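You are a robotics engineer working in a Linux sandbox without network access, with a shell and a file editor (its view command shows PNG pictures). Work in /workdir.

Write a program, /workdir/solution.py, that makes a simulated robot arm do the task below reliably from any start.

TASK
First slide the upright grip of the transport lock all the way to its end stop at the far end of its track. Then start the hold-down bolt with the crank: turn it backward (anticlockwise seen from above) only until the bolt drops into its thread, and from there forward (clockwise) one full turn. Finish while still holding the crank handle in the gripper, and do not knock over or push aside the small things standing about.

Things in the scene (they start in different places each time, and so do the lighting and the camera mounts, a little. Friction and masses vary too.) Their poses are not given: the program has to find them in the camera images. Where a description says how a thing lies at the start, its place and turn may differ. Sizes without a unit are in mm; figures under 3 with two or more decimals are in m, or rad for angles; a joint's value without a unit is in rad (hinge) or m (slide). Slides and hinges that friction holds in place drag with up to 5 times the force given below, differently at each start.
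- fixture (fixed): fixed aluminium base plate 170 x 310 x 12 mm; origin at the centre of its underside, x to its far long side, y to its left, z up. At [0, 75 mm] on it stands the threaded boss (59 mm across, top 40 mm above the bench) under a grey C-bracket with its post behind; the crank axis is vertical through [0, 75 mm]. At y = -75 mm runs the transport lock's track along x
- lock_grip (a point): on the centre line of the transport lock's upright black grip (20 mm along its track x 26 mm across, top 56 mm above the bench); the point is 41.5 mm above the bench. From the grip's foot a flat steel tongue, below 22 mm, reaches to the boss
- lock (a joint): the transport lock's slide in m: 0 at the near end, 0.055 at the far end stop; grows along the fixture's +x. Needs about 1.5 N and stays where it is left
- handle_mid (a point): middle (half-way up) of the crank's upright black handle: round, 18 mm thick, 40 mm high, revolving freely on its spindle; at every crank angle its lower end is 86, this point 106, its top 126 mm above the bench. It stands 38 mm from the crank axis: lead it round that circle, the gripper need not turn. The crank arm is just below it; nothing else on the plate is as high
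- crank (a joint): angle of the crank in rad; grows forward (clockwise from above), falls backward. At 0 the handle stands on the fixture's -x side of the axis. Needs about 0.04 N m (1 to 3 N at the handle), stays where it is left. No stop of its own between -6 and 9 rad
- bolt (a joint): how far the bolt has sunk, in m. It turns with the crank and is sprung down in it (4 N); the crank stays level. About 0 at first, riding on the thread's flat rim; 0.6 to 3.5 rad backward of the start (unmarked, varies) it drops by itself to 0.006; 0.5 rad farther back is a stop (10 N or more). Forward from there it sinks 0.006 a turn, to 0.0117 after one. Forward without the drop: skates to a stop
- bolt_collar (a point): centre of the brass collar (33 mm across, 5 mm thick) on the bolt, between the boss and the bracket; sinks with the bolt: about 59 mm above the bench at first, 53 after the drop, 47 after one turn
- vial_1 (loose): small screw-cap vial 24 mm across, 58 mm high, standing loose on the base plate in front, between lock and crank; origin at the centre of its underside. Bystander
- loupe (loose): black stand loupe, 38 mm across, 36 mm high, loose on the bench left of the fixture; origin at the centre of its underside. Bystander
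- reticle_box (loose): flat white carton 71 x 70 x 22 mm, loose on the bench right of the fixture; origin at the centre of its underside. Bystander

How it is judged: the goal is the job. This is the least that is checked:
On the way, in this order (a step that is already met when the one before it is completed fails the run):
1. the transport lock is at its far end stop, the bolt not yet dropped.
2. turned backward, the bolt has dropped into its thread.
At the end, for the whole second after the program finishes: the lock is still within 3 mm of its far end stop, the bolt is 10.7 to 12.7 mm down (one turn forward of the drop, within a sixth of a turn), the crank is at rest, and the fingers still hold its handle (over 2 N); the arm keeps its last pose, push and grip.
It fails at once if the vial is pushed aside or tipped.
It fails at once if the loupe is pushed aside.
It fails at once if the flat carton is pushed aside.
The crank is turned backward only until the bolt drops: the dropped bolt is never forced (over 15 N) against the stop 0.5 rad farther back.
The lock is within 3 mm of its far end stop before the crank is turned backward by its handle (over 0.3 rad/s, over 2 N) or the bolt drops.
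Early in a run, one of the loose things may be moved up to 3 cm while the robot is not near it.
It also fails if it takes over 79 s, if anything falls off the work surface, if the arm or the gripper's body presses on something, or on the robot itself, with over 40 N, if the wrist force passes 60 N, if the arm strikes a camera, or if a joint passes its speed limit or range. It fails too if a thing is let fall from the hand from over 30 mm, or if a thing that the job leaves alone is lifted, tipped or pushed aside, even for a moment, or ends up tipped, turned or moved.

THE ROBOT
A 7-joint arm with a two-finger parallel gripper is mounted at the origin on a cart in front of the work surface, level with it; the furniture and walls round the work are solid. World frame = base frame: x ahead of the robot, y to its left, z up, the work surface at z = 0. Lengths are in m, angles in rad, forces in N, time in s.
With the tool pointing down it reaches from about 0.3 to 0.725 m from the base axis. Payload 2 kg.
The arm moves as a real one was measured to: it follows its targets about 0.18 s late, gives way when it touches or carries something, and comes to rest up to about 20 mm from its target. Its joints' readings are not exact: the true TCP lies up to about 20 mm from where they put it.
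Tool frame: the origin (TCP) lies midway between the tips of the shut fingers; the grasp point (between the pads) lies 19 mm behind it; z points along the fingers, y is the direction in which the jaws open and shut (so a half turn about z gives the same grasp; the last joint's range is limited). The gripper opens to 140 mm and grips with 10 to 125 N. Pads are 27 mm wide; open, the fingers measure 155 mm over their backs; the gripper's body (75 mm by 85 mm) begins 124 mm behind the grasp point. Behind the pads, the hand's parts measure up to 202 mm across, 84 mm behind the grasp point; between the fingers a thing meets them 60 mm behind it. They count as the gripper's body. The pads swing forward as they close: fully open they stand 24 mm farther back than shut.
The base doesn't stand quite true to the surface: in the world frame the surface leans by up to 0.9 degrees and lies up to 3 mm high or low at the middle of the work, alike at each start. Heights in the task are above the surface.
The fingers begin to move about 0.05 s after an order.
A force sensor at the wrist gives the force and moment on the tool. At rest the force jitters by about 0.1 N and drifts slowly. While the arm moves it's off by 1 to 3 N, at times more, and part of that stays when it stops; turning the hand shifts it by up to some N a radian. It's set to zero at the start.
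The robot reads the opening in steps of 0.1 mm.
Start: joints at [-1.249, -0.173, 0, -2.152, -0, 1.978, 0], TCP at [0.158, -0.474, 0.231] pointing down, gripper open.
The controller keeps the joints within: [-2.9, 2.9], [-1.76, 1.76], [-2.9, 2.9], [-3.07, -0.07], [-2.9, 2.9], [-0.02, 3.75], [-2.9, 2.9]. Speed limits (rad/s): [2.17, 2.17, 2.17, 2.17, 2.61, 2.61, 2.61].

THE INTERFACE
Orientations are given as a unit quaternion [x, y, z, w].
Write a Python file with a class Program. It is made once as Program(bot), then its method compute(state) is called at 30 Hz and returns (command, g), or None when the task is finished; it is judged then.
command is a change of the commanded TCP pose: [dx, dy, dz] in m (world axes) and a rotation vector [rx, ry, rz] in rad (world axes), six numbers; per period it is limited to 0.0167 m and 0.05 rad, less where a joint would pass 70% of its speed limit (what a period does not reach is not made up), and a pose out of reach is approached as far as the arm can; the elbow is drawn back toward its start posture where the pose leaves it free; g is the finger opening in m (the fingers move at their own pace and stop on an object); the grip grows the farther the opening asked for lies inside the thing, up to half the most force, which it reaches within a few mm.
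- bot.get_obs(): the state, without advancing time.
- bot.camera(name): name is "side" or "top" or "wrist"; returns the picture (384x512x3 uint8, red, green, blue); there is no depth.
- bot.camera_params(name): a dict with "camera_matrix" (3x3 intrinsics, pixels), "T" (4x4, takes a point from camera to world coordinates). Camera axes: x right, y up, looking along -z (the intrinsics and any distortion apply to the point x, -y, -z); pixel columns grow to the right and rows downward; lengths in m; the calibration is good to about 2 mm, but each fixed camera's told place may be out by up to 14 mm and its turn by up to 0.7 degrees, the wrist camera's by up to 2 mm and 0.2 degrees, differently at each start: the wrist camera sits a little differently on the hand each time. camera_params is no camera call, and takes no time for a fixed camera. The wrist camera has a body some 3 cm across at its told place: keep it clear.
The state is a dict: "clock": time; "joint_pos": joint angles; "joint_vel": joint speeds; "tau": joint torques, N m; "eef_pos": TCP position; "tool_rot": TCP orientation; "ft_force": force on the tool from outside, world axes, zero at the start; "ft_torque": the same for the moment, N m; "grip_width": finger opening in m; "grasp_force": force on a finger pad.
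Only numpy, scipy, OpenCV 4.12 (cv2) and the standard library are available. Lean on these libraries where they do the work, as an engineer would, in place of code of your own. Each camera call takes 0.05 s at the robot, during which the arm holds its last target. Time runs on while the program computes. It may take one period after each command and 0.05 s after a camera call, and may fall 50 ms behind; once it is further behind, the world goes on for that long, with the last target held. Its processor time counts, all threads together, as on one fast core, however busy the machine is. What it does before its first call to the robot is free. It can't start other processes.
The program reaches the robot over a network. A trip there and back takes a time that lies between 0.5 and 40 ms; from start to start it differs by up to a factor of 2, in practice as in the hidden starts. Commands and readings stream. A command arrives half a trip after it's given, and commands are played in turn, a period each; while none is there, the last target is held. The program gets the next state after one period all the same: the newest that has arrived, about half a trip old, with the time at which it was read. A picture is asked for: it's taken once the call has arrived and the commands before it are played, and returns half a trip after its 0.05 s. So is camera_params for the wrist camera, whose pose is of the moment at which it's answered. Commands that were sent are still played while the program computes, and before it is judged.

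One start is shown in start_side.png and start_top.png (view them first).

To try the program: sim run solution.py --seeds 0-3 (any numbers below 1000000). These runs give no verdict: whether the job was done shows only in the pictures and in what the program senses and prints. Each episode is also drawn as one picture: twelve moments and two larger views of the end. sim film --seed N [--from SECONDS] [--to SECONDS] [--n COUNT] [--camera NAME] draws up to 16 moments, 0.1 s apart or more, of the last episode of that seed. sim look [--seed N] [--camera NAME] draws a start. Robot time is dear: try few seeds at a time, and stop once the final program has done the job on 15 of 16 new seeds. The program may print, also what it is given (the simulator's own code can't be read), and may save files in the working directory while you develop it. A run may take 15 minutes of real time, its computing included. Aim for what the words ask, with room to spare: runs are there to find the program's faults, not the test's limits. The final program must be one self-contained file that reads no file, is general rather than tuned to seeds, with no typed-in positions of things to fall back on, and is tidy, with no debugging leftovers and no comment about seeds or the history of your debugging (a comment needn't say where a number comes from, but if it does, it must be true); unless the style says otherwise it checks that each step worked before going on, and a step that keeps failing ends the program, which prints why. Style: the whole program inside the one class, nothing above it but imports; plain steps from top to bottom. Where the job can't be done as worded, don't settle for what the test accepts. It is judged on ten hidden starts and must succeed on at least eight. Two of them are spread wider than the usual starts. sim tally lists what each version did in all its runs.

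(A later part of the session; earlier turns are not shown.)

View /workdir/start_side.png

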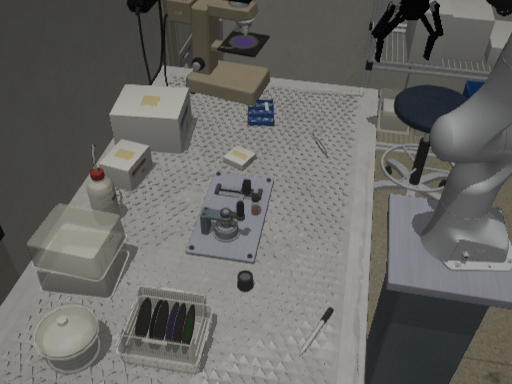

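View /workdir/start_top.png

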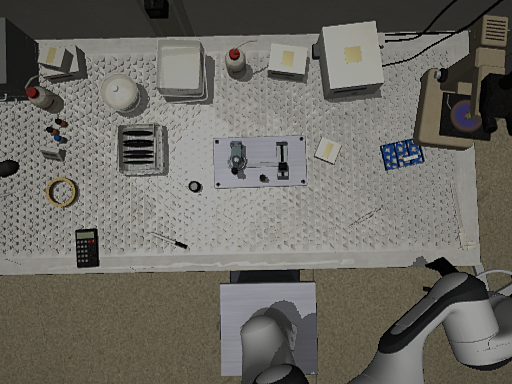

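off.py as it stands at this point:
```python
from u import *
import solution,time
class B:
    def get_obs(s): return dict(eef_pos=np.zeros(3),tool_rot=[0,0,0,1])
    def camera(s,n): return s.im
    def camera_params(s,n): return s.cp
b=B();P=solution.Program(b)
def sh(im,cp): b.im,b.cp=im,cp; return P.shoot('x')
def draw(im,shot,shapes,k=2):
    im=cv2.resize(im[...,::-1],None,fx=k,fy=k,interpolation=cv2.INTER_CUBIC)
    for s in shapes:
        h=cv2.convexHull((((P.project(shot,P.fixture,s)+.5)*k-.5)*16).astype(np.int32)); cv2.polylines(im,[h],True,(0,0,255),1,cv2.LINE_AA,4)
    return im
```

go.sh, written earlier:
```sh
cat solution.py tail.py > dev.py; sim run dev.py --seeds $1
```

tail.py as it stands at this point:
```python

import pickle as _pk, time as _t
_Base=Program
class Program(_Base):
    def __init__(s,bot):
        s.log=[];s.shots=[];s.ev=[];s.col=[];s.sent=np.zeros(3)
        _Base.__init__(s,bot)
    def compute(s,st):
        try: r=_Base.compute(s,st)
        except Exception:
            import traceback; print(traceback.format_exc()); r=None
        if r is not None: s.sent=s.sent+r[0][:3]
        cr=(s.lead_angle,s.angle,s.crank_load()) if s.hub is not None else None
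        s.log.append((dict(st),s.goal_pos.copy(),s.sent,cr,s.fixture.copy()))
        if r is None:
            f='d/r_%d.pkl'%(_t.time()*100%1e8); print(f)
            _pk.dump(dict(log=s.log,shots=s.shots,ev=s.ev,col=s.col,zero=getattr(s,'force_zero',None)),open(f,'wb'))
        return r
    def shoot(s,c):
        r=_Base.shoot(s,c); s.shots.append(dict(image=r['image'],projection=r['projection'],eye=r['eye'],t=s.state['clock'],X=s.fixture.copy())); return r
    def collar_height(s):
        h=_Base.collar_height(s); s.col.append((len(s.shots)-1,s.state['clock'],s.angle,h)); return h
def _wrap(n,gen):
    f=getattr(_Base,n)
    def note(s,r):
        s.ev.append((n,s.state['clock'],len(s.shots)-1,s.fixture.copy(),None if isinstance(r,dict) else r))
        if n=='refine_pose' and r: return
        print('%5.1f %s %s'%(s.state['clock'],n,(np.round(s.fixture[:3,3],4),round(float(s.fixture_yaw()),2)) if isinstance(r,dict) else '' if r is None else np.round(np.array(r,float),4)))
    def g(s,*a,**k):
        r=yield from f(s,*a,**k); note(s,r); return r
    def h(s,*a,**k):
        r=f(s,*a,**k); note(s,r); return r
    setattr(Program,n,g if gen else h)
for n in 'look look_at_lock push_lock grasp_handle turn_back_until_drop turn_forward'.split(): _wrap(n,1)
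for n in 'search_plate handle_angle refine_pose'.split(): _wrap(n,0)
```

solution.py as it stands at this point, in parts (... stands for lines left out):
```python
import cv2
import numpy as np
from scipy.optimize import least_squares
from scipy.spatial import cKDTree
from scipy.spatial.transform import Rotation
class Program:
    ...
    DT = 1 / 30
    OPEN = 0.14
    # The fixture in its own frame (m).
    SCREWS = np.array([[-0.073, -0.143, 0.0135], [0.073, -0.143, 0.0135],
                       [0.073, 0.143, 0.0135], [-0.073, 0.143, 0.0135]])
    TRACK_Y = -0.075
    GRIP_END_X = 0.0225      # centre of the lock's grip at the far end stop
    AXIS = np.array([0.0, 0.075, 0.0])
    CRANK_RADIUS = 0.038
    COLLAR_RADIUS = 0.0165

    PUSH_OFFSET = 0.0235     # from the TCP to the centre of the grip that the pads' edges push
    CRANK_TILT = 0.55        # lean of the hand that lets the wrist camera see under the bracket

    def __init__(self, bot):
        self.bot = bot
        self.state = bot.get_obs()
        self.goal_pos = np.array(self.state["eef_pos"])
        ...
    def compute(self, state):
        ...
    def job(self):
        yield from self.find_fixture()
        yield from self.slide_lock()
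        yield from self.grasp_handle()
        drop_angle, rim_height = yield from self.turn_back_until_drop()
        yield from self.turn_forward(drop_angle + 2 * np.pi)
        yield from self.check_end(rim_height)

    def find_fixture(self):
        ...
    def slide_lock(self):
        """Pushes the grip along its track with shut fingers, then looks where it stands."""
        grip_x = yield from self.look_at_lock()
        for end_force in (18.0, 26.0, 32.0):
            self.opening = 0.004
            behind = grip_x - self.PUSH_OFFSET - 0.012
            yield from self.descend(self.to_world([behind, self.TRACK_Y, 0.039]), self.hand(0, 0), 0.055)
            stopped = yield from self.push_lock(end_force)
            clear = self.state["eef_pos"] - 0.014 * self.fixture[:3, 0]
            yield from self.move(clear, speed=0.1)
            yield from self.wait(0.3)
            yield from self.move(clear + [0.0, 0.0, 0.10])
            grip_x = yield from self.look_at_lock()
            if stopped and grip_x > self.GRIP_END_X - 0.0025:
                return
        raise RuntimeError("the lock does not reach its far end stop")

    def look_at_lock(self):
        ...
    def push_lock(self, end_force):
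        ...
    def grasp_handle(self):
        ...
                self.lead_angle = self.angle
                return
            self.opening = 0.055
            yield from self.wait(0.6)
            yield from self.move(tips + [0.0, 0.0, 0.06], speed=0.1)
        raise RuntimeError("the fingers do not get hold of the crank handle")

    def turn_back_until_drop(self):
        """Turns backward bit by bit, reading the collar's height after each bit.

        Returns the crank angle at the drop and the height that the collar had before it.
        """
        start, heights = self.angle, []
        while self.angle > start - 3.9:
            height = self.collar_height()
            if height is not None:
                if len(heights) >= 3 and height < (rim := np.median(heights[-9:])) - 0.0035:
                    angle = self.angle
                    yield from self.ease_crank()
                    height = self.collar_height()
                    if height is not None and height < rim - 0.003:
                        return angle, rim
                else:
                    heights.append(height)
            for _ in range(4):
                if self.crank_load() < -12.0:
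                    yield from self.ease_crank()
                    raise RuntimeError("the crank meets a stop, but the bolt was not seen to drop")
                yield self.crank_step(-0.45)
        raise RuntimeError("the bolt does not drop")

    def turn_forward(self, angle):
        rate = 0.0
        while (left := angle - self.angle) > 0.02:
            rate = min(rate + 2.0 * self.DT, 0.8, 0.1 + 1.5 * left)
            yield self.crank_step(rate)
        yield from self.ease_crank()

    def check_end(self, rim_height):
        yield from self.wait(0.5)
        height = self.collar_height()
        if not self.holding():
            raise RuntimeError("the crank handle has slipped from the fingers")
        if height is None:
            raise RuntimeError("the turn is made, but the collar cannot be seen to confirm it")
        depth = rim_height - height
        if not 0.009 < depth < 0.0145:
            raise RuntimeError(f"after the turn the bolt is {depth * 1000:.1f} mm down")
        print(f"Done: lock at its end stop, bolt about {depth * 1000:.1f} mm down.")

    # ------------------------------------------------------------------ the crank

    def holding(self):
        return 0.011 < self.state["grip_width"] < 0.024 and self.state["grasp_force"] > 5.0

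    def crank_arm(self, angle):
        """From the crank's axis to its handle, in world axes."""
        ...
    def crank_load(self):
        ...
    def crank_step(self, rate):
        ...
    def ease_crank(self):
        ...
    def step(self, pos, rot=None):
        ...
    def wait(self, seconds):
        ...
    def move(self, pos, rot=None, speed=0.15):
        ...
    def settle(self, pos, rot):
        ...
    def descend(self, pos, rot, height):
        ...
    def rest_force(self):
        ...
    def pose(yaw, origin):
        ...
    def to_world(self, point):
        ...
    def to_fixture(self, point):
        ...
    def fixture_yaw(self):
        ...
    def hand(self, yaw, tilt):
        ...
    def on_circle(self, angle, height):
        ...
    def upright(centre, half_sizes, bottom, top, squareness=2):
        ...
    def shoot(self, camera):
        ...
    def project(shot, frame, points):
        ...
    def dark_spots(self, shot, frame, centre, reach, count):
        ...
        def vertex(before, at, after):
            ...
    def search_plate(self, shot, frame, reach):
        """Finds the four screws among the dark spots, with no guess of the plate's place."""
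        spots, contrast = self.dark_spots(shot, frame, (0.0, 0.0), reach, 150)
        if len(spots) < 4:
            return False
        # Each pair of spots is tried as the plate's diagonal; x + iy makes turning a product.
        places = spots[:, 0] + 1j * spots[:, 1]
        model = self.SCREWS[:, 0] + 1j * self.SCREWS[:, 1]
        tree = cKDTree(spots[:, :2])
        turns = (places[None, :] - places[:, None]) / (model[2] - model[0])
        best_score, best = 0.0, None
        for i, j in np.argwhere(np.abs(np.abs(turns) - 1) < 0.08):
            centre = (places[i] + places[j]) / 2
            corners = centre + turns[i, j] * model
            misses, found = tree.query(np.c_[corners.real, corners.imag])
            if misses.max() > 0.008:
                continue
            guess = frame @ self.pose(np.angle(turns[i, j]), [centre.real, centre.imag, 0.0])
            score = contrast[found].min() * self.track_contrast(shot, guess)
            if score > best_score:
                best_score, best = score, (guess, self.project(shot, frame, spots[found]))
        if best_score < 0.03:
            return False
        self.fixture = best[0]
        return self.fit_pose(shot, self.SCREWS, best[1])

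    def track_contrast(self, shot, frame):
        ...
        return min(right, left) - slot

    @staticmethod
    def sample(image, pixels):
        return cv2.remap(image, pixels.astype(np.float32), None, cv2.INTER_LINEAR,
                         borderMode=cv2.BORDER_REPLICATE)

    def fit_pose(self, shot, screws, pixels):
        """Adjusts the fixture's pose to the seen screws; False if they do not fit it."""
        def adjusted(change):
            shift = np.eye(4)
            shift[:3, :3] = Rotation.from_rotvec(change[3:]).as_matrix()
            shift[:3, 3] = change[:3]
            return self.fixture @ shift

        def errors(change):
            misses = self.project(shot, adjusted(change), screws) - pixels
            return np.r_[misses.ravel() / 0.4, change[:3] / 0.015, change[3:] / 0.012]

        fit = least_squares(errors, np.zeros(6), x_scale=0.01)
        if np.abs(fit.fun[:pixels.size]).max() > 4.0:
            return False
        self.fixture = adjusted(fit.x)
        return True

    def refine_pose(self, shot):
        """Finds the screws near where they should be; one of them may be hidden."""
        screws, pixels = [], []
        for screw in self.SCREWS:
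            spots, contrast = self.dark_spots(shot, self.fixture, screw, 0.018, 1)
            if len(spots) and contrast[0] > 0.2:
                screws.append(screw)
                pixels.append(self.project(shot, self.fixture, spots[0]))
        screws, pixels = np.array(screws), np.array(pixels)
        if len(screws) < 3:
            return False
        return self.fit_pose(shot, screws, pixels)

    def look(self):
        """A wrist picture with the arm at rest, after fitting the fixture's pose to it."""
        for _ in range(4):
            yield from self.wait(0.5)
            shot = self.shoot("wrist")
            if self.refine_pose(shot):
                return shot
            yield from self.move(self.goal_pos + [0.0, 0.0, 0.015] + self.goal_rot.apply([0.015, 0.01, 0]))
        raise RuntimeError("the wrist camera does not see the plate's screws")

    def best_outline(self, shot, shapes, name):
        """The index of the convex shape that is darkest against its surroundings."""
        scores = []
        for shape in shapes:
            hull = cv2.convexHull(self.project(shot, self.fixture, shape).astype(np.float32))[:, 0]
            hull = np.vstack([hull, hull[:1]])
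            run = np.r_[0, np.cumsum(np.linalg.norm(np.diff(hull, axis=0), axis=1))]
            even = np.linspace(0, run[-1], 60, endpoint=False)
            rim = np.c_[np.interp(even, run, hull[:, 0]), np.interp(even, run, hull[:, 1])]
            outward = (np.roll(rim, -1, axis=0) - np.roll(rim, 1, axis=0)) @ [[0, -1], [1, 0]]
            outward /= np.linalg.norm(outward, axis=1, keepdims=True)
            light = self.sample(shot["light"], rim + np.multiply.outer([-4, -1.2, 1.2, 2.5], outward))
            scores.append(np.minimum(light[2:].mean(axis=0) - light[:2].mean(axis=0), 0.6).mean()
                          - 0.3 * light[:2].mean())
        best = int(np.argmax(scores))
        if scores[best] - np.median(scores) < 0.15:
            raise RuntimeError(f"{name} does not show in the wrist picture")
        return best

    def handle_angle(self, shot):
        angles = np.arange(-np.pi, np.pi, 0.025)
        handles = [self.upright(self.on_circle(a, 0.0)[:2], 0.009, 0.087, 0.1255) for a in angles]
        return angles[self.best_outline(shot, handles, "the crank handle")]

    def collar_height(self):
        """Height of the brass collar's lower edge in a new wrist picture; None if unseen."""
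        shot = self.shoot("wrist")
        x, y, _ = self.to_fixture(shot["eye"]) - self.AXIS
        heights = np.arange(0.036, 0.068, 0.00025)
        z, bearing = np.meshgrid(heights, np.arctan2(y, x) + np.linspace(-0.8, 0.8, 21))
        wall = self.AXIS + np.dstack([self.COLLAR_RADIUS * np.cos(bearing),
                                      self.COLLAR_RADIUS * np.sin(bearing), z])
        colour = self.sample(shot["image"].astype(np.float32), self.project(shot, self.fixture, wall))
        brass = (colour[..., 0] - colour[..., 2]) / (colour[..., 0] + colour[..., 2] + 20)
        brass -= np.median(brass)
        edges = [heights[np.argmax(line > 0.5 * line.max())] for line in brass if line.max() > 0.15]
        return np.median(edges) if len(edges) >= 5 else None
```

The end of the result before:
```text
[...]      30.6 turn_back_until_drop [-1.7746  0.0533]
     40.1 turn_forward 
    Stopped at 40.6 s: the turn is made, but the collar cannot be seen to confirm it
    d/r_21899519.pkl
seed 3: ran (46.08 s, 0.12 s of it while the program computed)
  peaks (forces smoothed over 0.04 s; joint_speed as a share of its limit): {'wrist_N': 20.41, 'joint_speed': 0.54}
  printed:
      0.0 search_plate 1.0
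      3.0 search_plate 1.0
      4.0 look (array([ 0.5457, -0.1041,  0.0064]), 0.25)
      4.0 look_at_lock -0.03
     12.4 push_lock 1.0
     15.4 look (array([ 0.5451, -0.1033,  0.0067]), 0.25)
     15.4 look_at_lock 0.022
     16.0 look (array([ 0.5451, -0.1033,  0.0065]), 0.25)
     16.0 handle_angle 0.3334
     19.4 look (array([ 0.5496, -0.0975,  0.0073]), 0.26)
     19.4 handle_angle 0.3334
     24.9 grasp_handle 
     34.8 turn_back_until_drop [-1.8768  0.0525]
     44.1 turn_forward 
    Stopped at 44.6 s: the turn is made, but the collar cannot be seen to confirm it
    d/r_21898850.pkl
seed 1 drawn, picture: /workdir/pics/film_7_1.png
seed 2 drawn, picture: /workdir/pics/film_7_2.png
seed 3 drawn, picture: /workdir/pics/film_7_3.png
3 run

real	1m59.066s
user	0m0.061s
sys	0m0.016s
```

```bash
cd /workdir; python3 an.py d/r_21899519.pkl; cp v.png a.png; cp v2.png a2.png;  python3 an.py d/r_21898850.pkl; cp v.png b.png; cp v2.png b2.png; python3 an.py d/r_21899360.pkl
```

View /workdir/a.png

View /workdir/a2.png

View /workdir/b2.png

View /workdir/v.png

```text
grip 0.01449 62.96825113822706 [ 0.4526  0.3332 -0.2209 -1.9521 -0.6704  2.2689  1.9019]
[(-0.34, 53.5), (-0.34, 53.5), (-0.35, 53.5), (-0.35, 53.8), (-0.35, 53.8), (-0.35, 53.8), (-0.36, 53.8), (-0.38, 54.3), (-0.43, 54.3), (-0.48, 54.3), (-0.54, 54.3), (-0.59, 54.0), (-0.64, 54.3), (-0.69, 54.0), (-0.74, 54.0), (-0.78, 53.8), (-0.83, 53.8), (-0.87, 53.8), (-0.91, 53.5), (-0.95, 53.5), (-0.98, 53.5), (-1.02, 53.5), (-1.07, 53.8), (-1.13, 53.8), (-1.2, 53.5), (-1.27, 53.5), (-1.34, 53.5), (-1.41, 53.3), (-1.48, 53.3), (-1.55, 53.0), (-1.63, 52.8), (-1.7, 52.3), (-1.77, 46.8), (-1.85, 45.8), (4.53, None)]
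grip 0.014627999999999999 62.85759823924309 [ 0.2264  0.0693 -0.0705 -2.3057 -0.7887  2.2893  2.0795]
[(0.33, 54.8), (0.33, 54.8), (0.33, 54.8), (0.33, 54.8), (0.33, 55.0), (0.32, 55.0), (0.29, 55.5), (0.23, 55.3), (0.17, 55.3), (0.12, 55.3), (0.06, 55.0), (0.01, 55.0), (-0.03, 55.0), (-0.08, 55.0), (-0.12, 55.0), (-0.17, 54.8), (-0.22, 54.8), (-0.26, 54.5), (-0.3, 54.5), (-0.34, 54.5), (-0.38, 54.3), (-0.41, 54.3), (-0.45, 54.3), (-0.5, 54.5), (-0.55, 54.5), (-0.61, 54.3), (-0.67, 54.0), (-0.72, 54.0), (-0.78, 54.0), (-0.84, 54.0), (-0.9, 53.8), (-0.96, 53.8), (-1.02, 53.5), (-1.08, 53.3), (-1.15, 53.3), (-1.22, 53.3), (-1.28, 53.0), (-1.34, 52.8), (-1.41, 52.8), (-1.48, 52.8), (-1.54, 52.3), (-1.59, 52.5), (-1.65, 52.5), (-1.7, 52.3), (-1.76, 52.3), (-1.82, 51.8), (-1.88, 46.5), (-1.91, 47.0), (4.45, None)]
grip 0.014352 63.19830680731684 [ 0.5839  0.0152 -0.0153 -2.3715 -0.8148  2.3392  2.025 ]
[(0.08, 54.3), (0.08, 54.3), (0.08, 54.3), (0.08, 54.3), (0.08, 54.5), (0.05, 54.8), (0.01, 54.8), (-0.03, 54.8), (-0.06, 54.5), (-0.1, 54.5), (-0.13, 54.5), (-0.16, 54.5), (-0.19, 54.5), (-0.22, 54.5), (-0.25, 54.5), (-0.28, 54.5), (-0.32, 54.5), (-0.38, 54.5), (-0.43, 54.5), (-0.49, 54.3), (-0.55, 54.5), (-0.61, 54.3), (-0.67, 54.3), (-0.73, 54.3), (-0.79, 54.0), (-0.85, 54.0), (-0.91, 54.0), (-0.98, 54.0), (-1.04, 53.8), (-1.1, 53.5), (-1.16, 53.5), (-1.23, 53.5), (-1.29, 53.5), (-1.35, 53.3), (-1.39, 53.3), (-1.45, 53.3), (-1.5, 53.3), (-1.55, 53.0), (-1.6, 53.0), (-1.66, 53.4), (-1.71, 53.1), (-1.77, 53.0), (-1.82, 53.0), (-1.88, 52.8), (-1.94, 52.8), (-2.0, 52.6), (-2.07, 52.5), (-2.14, 51.9), (-2.2, 47.3), (-2.24, 48.5), (4.08, 43.9)]
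```

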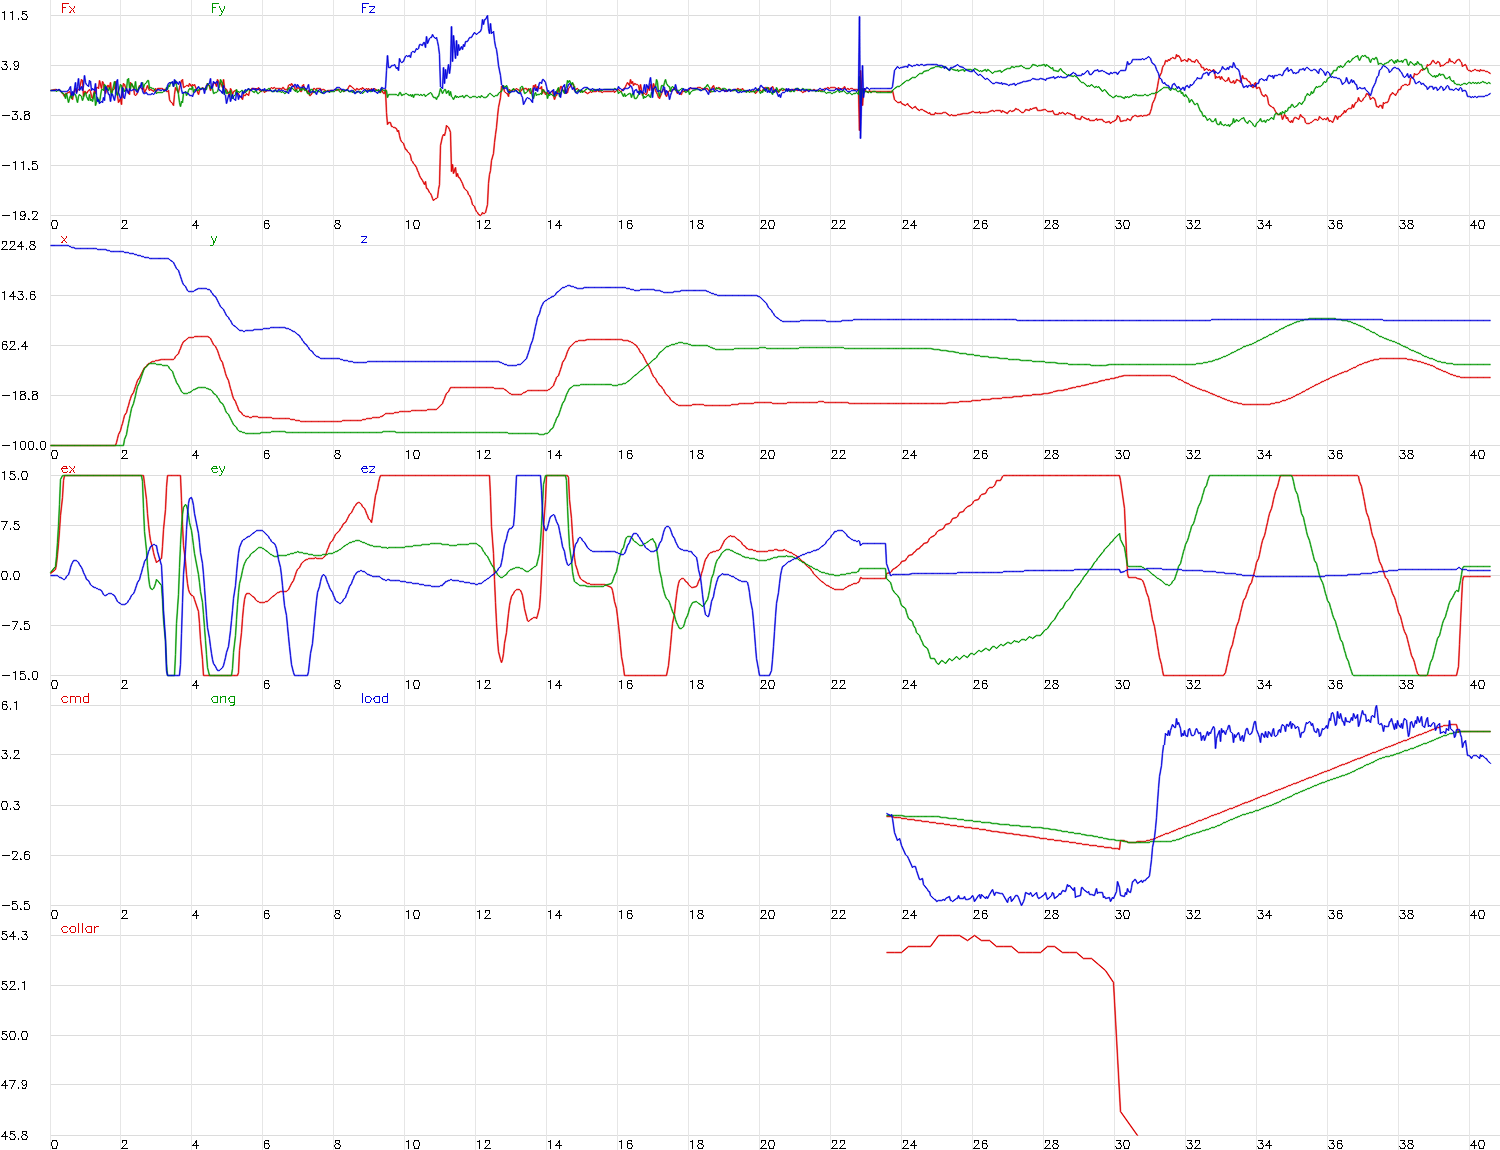

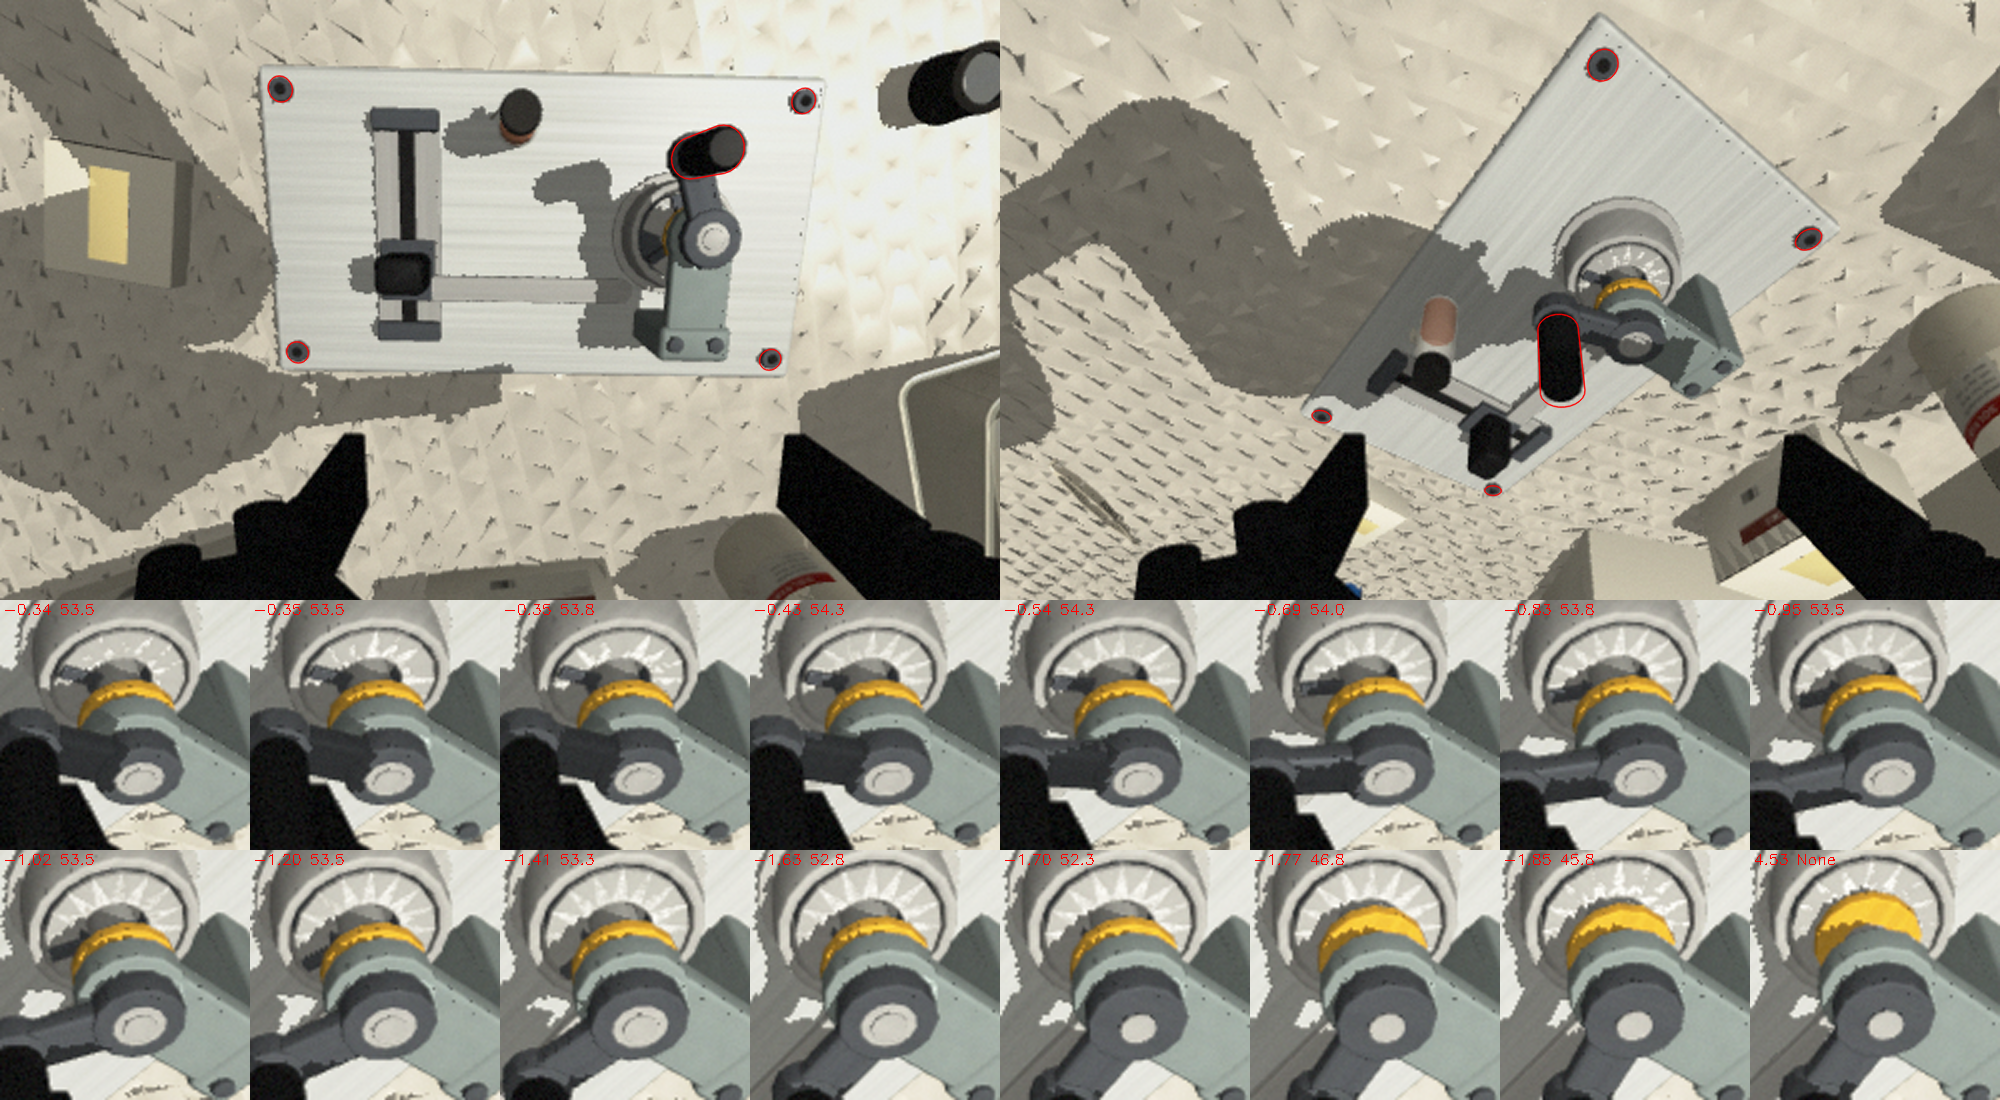

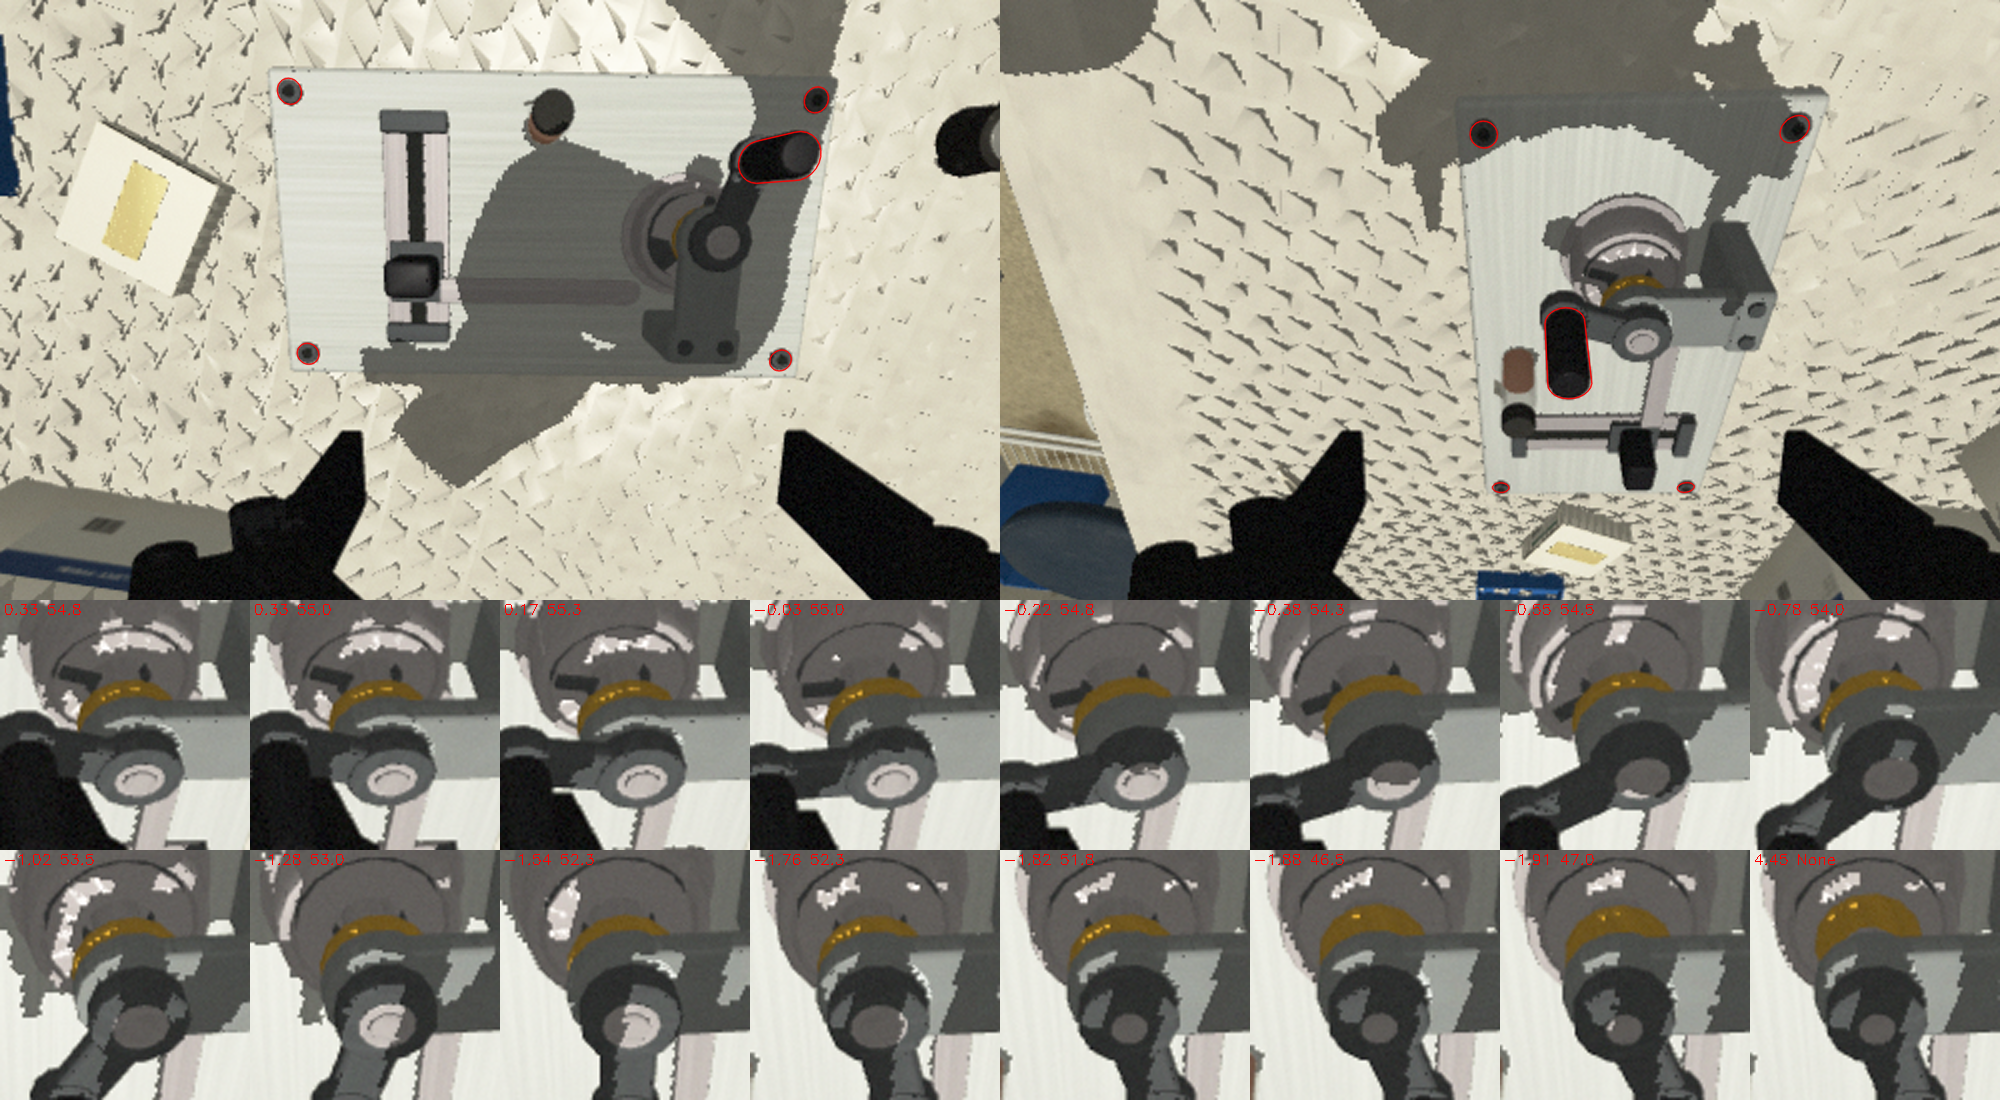

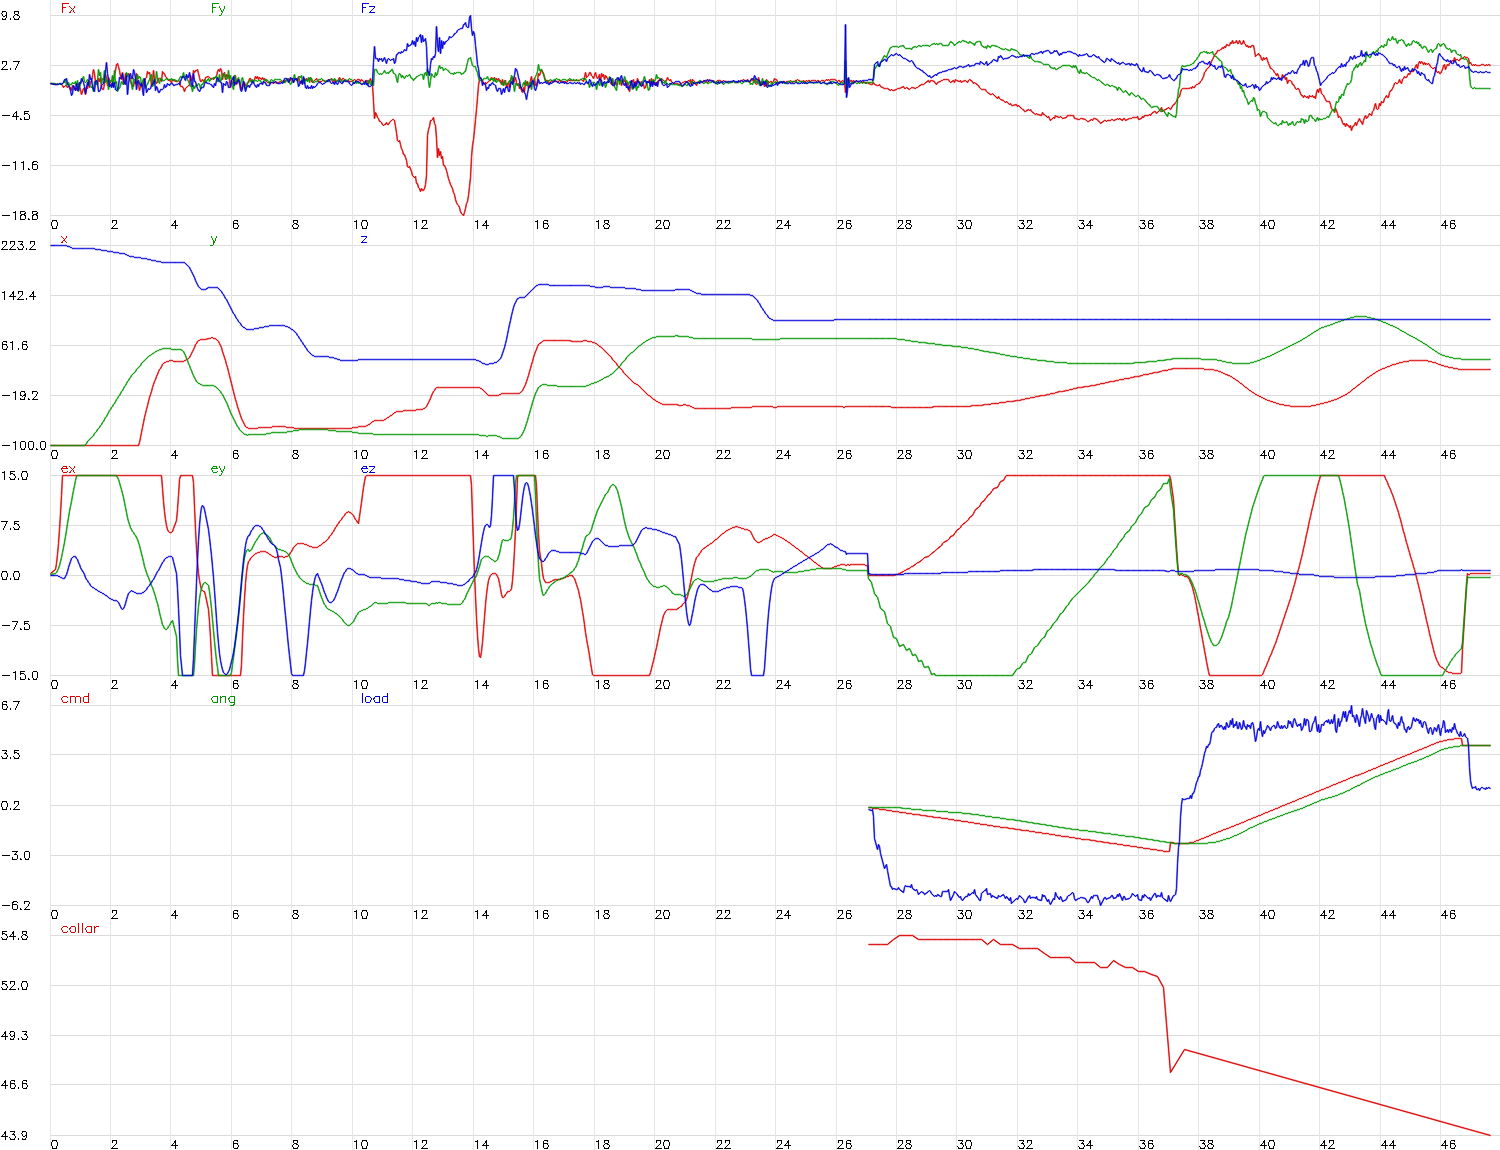

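```bash
cd /workdir; python3 - <<'E'
s=open('solution.py').read()
a=s.index("    def fit_pose");b=s.index("    def best_outline")
s=s[:a]+'''    def fit_pose(self, shot, guess, screws, pixels):
        """The fixture pose near guess that fits the seen screws; None if there is none."""
        def adjusted(change):
            shift = np.eye(4)
            shift[:3, :3] = Rotation.from_rotvec(change[3:]).as_matrix()
            shift[:3, 3] = change[:3]
            return guess @ shift

        def errors(change):
            misses = self.project(shot, adjusted(change), screws) - pixels
            return np.r_[misses.ravel() / 0.4, change[:3] / 0.015, change[3:] / 0.012]

        fit = least_squares(errors, np.zeros(6), x_scale=0.01, method="lm")
        return adjusted(fit.x) if np.abs(fit.fun).max() < 4.0 else None

    def refine_pose(self, shot, screws, least):
        """The fixture pose from at least this many of the screws, sought where they should be."""
        seen, pixels = [], []
        for screw in screws:
            spots, contrast = self.dark_spots(shot, self.fixture, screw, 0.018, 1)
            if len(spots) and contrast[0] > 0.2:
                seen.append(screw)
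                pixels.append(self.project(shot, self.fixture, spots[0]))
        if len(seen) < least:
            return None
        return self.fit_pose(shot, self.fixture, np.array(seen), np.array(pixels))

    def look(self):
        """A wrist picture with the arm at rest, after fitting the fixture's pose to it."""
        for _ in range(4):
            yield from self.wait(0.5)
            shot = self.shoot("wrist")
            pose = self.refine_pose(shot, self.SCREWS, 3)
            if pose is not None:
                self.fixture = pose
                return shot
            aside = self.goal_rot.apply([0.015, 0.01, 0.0])
            yield from self.move(self.goal_pos + aside + [0.0, 0.0, 0.02])
        raise RuntimeError("the wrist camera does not see the plate's screws")

'''+s[b:]
s=s.replace('''        self.fixture = best[0]
        return self.fit_pose(shot, self.SCREWS, best[1])
''','''        pose = self.fit_pose(shot, best[0], self.SCREWS, best[1])
        self.fixture = best[0] if pose is None else pose
        return True
''')
a=s.index("    def collar_height")
s=s[:a]+'''    def collar_height(self, shot, frame):
        """Height of the brass collar's lower edge on the camera's side; None if unseen."""
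        x, y, _ = self.to_fixture(shot["eye"]) - self.AXIS
        heights = np.arange(0.032, 0.068, 0.00025)
        z, bearing = np.meshgrid(heights, np.arctan2(y, x) + np.linspace(-0.7, 0.7, 21))
        wall = self.AXIS + np.dstack([self.COLLAR_RADIUS * np.cos(bearing),
                                      self.COLLAR_RADIUS * np.sin(bearing), z])
        colour = self.sample(shot["image"].astype(np.float32), self.project(shot, frame, wall))
        brass = (colour[..., 0] - colour[..., 2]) / (colour[..., 0] + colour[..., 2] + 20)
        brass -= np.median(brass[:, :16])     # the grey steel below the collar
        edges = [heights[np.argmax(line > 0.5 * line.max())] for line in brass if line.max() > 0.15]
        return np.median(edges) if len(edges) >= 5 else None
'''
open('solution.py','w').write(s)
E
cat > t4.py <<'E'
from off import *
import sys
for f in sys.argv[1:]:
    D=pickle.load(open(f,'rb'));a=[];b=[];c=[];t0=time.time()
    for i,tt,an,h in D['col']:
        S=D['shots'][i];S['light']=np.log(S['image'].mean(2,dtype='f4')+8);P.fixture=S['X']
        a.append(P.collar_height(S,P.fixture) or np.nan)
        X=P.refine_pose(S,P.SCREWS[2:],2); b.append(X is not None and P.collar_height(S,X) or np.nan)
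    print(f,(time.time()-t0)/len(a));print(np.round(np.array(a)*1e3,1));print(np.round(np.array(b)*1e3,1))
    tp=[e[1] for e in D['ev'] if e[0]=='push_lock'][0]
    print([(round(float(((x[0]['eef_pos']-x[4][:3,3])@x[4][:3,0])*1e3)),round(float(-x[0]['ft_force']@x[4][:3,0]))) for x in D['log'][::4] if tp-3.5<x[0]['clock']<tp])
E
python3 t4.py d/r_21899360.pkl d/r_21899519.pkl d/r_21898850.pkl
```

```text
d/r_21899360.pkl 0.006687510247324027
[54.  54.3 54.3 54.3 54.5 54.8 54.8 54.8 54.5 54.5 54.5 54.5 54.5 54.5 54.3 54.3 54.5 54.5 54.5 54.3 54.5 54.3 54.3 54.3 54.  54.  54.  53.8 53.8 53.5 53.8
 53.5 53.5 53.3 53.3 53.3 53.3 53.3 53.  53.3 53.  53.3 53.  53.  52.8 52.8 52.5 51.8 47.3 48.3 41.8]
[ nan  nan  nan  nan  nan  nan  nan  nan  nan  nan  nan  nan  nan  nan  nan  nan  nan  nan  nan  nan 56.8 56.5  nan  nan  nan  nan  nan  nan  nan  nan  nan
  nan  nan  nan  nan  nan  nan  nan  nan  nan  nan  nan  nan  nan  nan  nan  nan  nan 49.  48.8 43. ]
[(-67, -1), (-67, -1), (-66, 0), (-63, 0), (-58, 2), (-57, 5), (-57, 6), (-55, 6), (-50, 6), (-46, 5), (-42, 8), (-42, 9), (-41, 11), (-41, 12), (-40, 13), (-40, 15), (-39, 15), (-34, 13), (-21, 5), (-8, 6), (-3, 9), (-3, 11), (-3, 13), (-3, 14), (-3, 16), (-3, 17)]
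d/r_21899519.pkl 0.007355219977242606
[53.5 53.5 53.5 53.5 53.8 53.8 53.8 54.3 54.3 54.3 54.  54.  54.3 54.  53.8 53.8 53.8 53.8 53.5 53.5 53.5 53.5 53.8 53.8 53.5 53.5 53.5 53.3 53.3 53.  52.8
 52.3 46.8 45.8 39.3]
[55.3 55.3 55.3 55.  55.3 55.3 55.3 55.3 55.3 55.3 55.3 55.5 55.5 55.3 55.3 55.5  nan  nan  nan  nan  nan  nan  nan  nan  nan  nan  nan  nan  nan  nan  nan
  nan  nan  nan  nan]
[(-59, 0), (-59, 0), (-58, 0), (-56, 0), (-54, 0), (-54, 0), (-52, 0), (-48, 0), (-46, 5), (-46, 6), (-44, 7), (-43, 9), (-43, 10), (-43, 11), (-42, 13), (-42, 14), (-41, 15), (-41, 17), (-39, 17), (-30, 7), (-14, 5), (-5, 13), (-5, 13), (-5, 14), (-5, 15), (-5, 17)]
d/r_21898850.pkl 0.008235897336687361
[54.8 54.8 54.8 54.8 55.  55.  55.5 55.5 55.3 55.3 55.3 55.  55.  55.  55.  54.8 54.8 54.5 54.5 54.3 54.3 54.3 54.3 54.3 54.5 54.3 54.  54.  54.  54.  53.8
 53.8 53.5 53.3 53.3 53.  52.8 53.  52.8 52.8 52.5 52.5 52.5 52.3 52.3 51.8 46.5 47.  40.5]
[56.3 56.3 56.3 56.5 56.  56.3 56.3 56.  56.  56.  56.  56.  56.3 56.  56.  56.  56.  56.  56.  56.  56.3 56.3 56.  56.  56.  56.3 56.  56.3 56.3 56.3 56.5
  nan  nan  nan  nan  nan  nan  nan  nan  nan  nan  nan  nan  nan  nan  nan  nan  nan  nan]
[(-66, 0), (-65, 0), (-65, 1), (-63, 1), (-59, 0), (-54, 3), (-52, 5), (-50, 5), (-47, 4), (-42, 5), (-40, 8), (-40, 9), (-40, 10), (-39, 11), (-39, 13), (-38, 15), (-38, 16), (-37, 18), (-37, 17), (-31, 8), (-11, 5), (-1, 11), (-1, 13), (-1, 14), (-1, 16), (-1, 18)]
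```

```bash
cd /workdir; python3 - <<'E'
s=open('solution.py').read()
def rep(a,b):
    global s
    assert a in s,a
    s=s.replace(a,b)
rep('''    def refine_pose(self, shot, screws, least):
        """The fixture pose from at least this many of the screws, sought where they should be."""''','''    def refine_pose(self, shot):
        """The fixture pose from the screws, sought where they should be; one may be hidden."""''')
rep("for screw in screws:","for screw in self.SCREWS:")
rep("len(seen) < least","len(seen) < 3")
rep("self.refine_pose(shot, self.SCREWS, 3)","self.refine_pose(shot)")
rep('''    def collar_height(self, shot, frame):
        """Height of the brass collar's lower edge on the camera's side; None if unseen."""
''','''    def collar_height(self):
        """Height of the brass collar's lower edge in a new wrist picture; None if unseen."""
        shot = self.shoot("wrist")
''')
rep('''        colour = self.sample(shot["image"].astype(np.float32), self.project(shot, frame, wall))
''','''        pixels = self.project(shot, self.fixture, wall)
        colour = self.sample(shot["image"].astype(np.float32), pixels)
''')
rep("np.arange(0.032, 0.068, 0.00025)","np.arange(0.030, 0.068, 0.00025)")
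rep("drop_angle, rim_height =","drop_angle, drop_height =")
rep("self.check_end(rim_height)","self.check_end(drop_height)")
a=s.index("    def turn_back_until_drop");b=s.index("    def turn_forward")
s=s[:a]+'''    def turn_back_until_drop(self):
        """Turns backward bit by bit, reading the collar's height after each bit.

        Returns the crank angle of the drop and the collar's height after it. The arm flexes,
        so a height is only compared with those read just before it.
        """
        start, heights = self.angle, []
        drop_angle = start
        while self.angle > start - 3.9:
            height = self.collar_height()
            rim = np.median(heights[-9:]) if len(heights) >= 3 else -np.inf
            if height is not None and height < rim - 0.0035:
                yield from self.ease_crank()
                height = self.collar_height()
                if height is not None and height < rim - 0.0025:
                    return drop_angle, height
            elif height is not None:
                heights.append(height)
                drop_angle = self.angle
            for _ in range(4):
                if self.crank_load() < -12.0:
                    yield from self.ease_crank()
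                    raise RuntimeError("the crank meets a stop, but the bolt was not seen to drop")
                yield self.crank_step(-0.45)
        raise RuntimeError("the bolt was not seen to drop")

'''+s[b:]
a=s.index("    def check_end");b=s.index("    # ------------------------------------------------------------------ the crank")
s=s[:a]+'''    def check_end(self, drop_height):
        """The handle is still held, and the thread has drawn the bolt in by its pitch."""
        yield from self.wait(0.5)
        height = self.collar_height()
        if not self.holding():
            raise RuntimeError("the crank handle has slipped from the fingers")
        if height is None:
            raise RuntimeError("the turn is made, but the collar cannot be seen to confirm it")
        report = f"the bolt sank about {(drop_height - height) * 1000:.1f} mm in the forward turn"
        if abs(drop_height - height - self.PITCH) > 0.003:
            raise RuntimeError(report)
        print(f"Done: the lock is at its end stop, and {report}.")

'''+s[b:]
rep("    COLLAR_RADIUS = 0.0165\n","    COLLAR_RADIUS = 0.0165\n    PITCH = 0.006\n")
rep("- 0.014 * self.fixture[:3, 0]","+ self.fixture[:3, :3] @ [-0.014, 0.0, 0.008]")
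rep("self.opening = 0.004","self.opening = 0.002")
open('solution.py','w').write(s)
t=open('tail.py').read()
t=t.replace("if n=='refine_pose' and r: return","if n=='refine_pose' and r is not None: return")
t=t.replace("        if r is None:\n","        if r is None:\n            s.shoot('side');s.shoot('top')\n")
t=t.replace("        try: r=","        if len(s.log)==120: s.side0=s.bot.camera('side')\n        try: r=").replace("dict(log=s.log,","dict(side0=getattr(s,'side0',None),log=s.log,")
open('tail.py','w').write(t)
E
time bash go.sh 4,6,7,13
```

```text
seed 4: ran (45.82 s, 0.44 s of it while the program computed)
  peaks (forces smoothed over 0.04 s; joint_speed as a share of its limit): {'wrist_N': 21.28, 'joint_speed': 0.57}
  printed:
      0.0 search_plate 1.0
      2.9 search_plate 1.0
      3.9 look (array([ 0.5877, -0.0649,  0.0041]), 0.1)
      3.9 look_at_lock -0.022
     12.0 push_lock 1.0
     15.1 look (array([ 0.5871, -0.0647,  0.0038]), 0.1)
     15.1 look_at_lock 0.022
     15.7 look (array([ 0.5869, -0.0648,  0.0036]), 0.1)
     15.7 handle_angle 0.4584
     18.7 look (array([ 0.5918, -0.0579,  0.0063]), 0.11)
     18.7 handle_angle 0.4834
     24.0 grasp_handle 
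     34.2 turn_back_until_drop [-1.8221  0.0483]
     43.5 turn_forward 
    Done: the lock is at its end stop, and the bolt sank about 6.8 mm in the forward turn.
    d/r_21925635.pkl
seed 6: ran (46.3 s, 0.14 s of it while the program computed)
  peaks (forces smoothed over 0.04 s; joint_speed as a share of its limit): {'wrist_N': 21.3, 'joint_speed': 0.54}
  printed:
      0.0 search_plate 1.0
      2.8 search_plate 1.0
      3.8 look (array([ 0.4883, -0.081 ,  0.0074]), 0.1)
      3.8 look_at_lock -0.0305
     12.3 push_lock 1.0
     15.4 look (array([ 0.4881, -0.0811,  0.0068]), 0.1)
     15.4 look_at_lock 0.022
     15.9 look (array([ 0.4881, -0.0809,  0.0068]), 0.1)
     15.9 handle_angle 0.2584
     19.0 look (array([ 0.492 , -0.0732,  0.0097]), 0.11)
     19.0 handle_angle 0.2084
     24.5 grasp_handle 
     34.8 turn_back_until_drop [-1.9858  0.0475]
     44.3 turn_forward 
    Done: the lock is at its end stop, and the bolt sank about 6.5 mm in the forward turn.
    d/r_21925875.pkl
seed 7: ran (48.1 s, 0.19 s of it while the program computed)
  peaks (forces smoothed over 0.04 s; joint_speed as a share of its limit): {'wrist_N': 21.19, 'joint_speed': 0.52}
  printed:
      0.0 search_plate 1.0
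      2.8 search_plate 1.0
      3.8 look (array([ 0.6013, -0.1292,  0.0055]), -0.73)
      3.8 look_at_lock -0.0235
     12.0 push_lock 1.0
     15.0 look (array([ 0.6001, -0.1306,  0.0055]), -0.73)
     15.0 look_at_lock 0.022
     15.6 look (array([ 0.5999, -0.1306,  0.0051]), -0.73)
     15.6 handle_angle 0.4334
     18.1 look (array([ 0.6043, -0.1262,  0.0103]), -0.73)
     18.1 handle_angle 0.4084
     23.6 grasp_handle 
     36.5 turn_back_until_drop [-2.5394  0.0473]
     46.0 turn_forward 
    Done: the lock is at its end stop, and the bolt sank about 7.3 mm in the forward turn.
    d/r_21928426.pkl
seed 13: ran (48.36 s, 0.05 s of it while the program computed)
  peaks (forces smoothed over 0.04 s; joint_speed as a share of its limit): {'wrist_N': 21.43, 'joint_speed': 0.56}
  printed:
      0.0 search_plate 1.0
      3.3 search_plate 1.0
      4.3 look (array([ 0.7033, -0.0087,  0.0058]), 0.05)
      4.3 look_at_lock -0.013
     12.2 push_lock 1.0
     15.3 look (array([ 0.7027, -0.0077,  0.007 ]), 0.05)
     15.3 look_at_lock 0.0215
     15.9 look (array([ 0.7024, -0.0079,  0.0062]), 0.05)
     15.9 handle_angle 0.5584
     18.7 look (array([ 0.7088, -0.0017,  0.0106]), 0.06)
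     18.7 handle_angle 0.5584
     26.8 grasp_handle 
     37.0 turn_back_until_drop [-1.628   0.0468]
     46.3 turn_forward 
    Done: the lock is at its end stop, and the bolt sank about 7.3 mm in the forward turn.
    d/r_21926181.pkl
seed 4 drawn, picture: /workdir/pics/film_11_4.png
seed 6 drawn, picture: /workdir/pics/film_11_6.png
seed 7 drawn, picture: /workdir/pics/film_11_7.png
seed 13 drawn, picture: /workdir/pics/film_11_13.png
4 run

real	2m56.856s
user	0m0.040s
sys	0m0.008s
```

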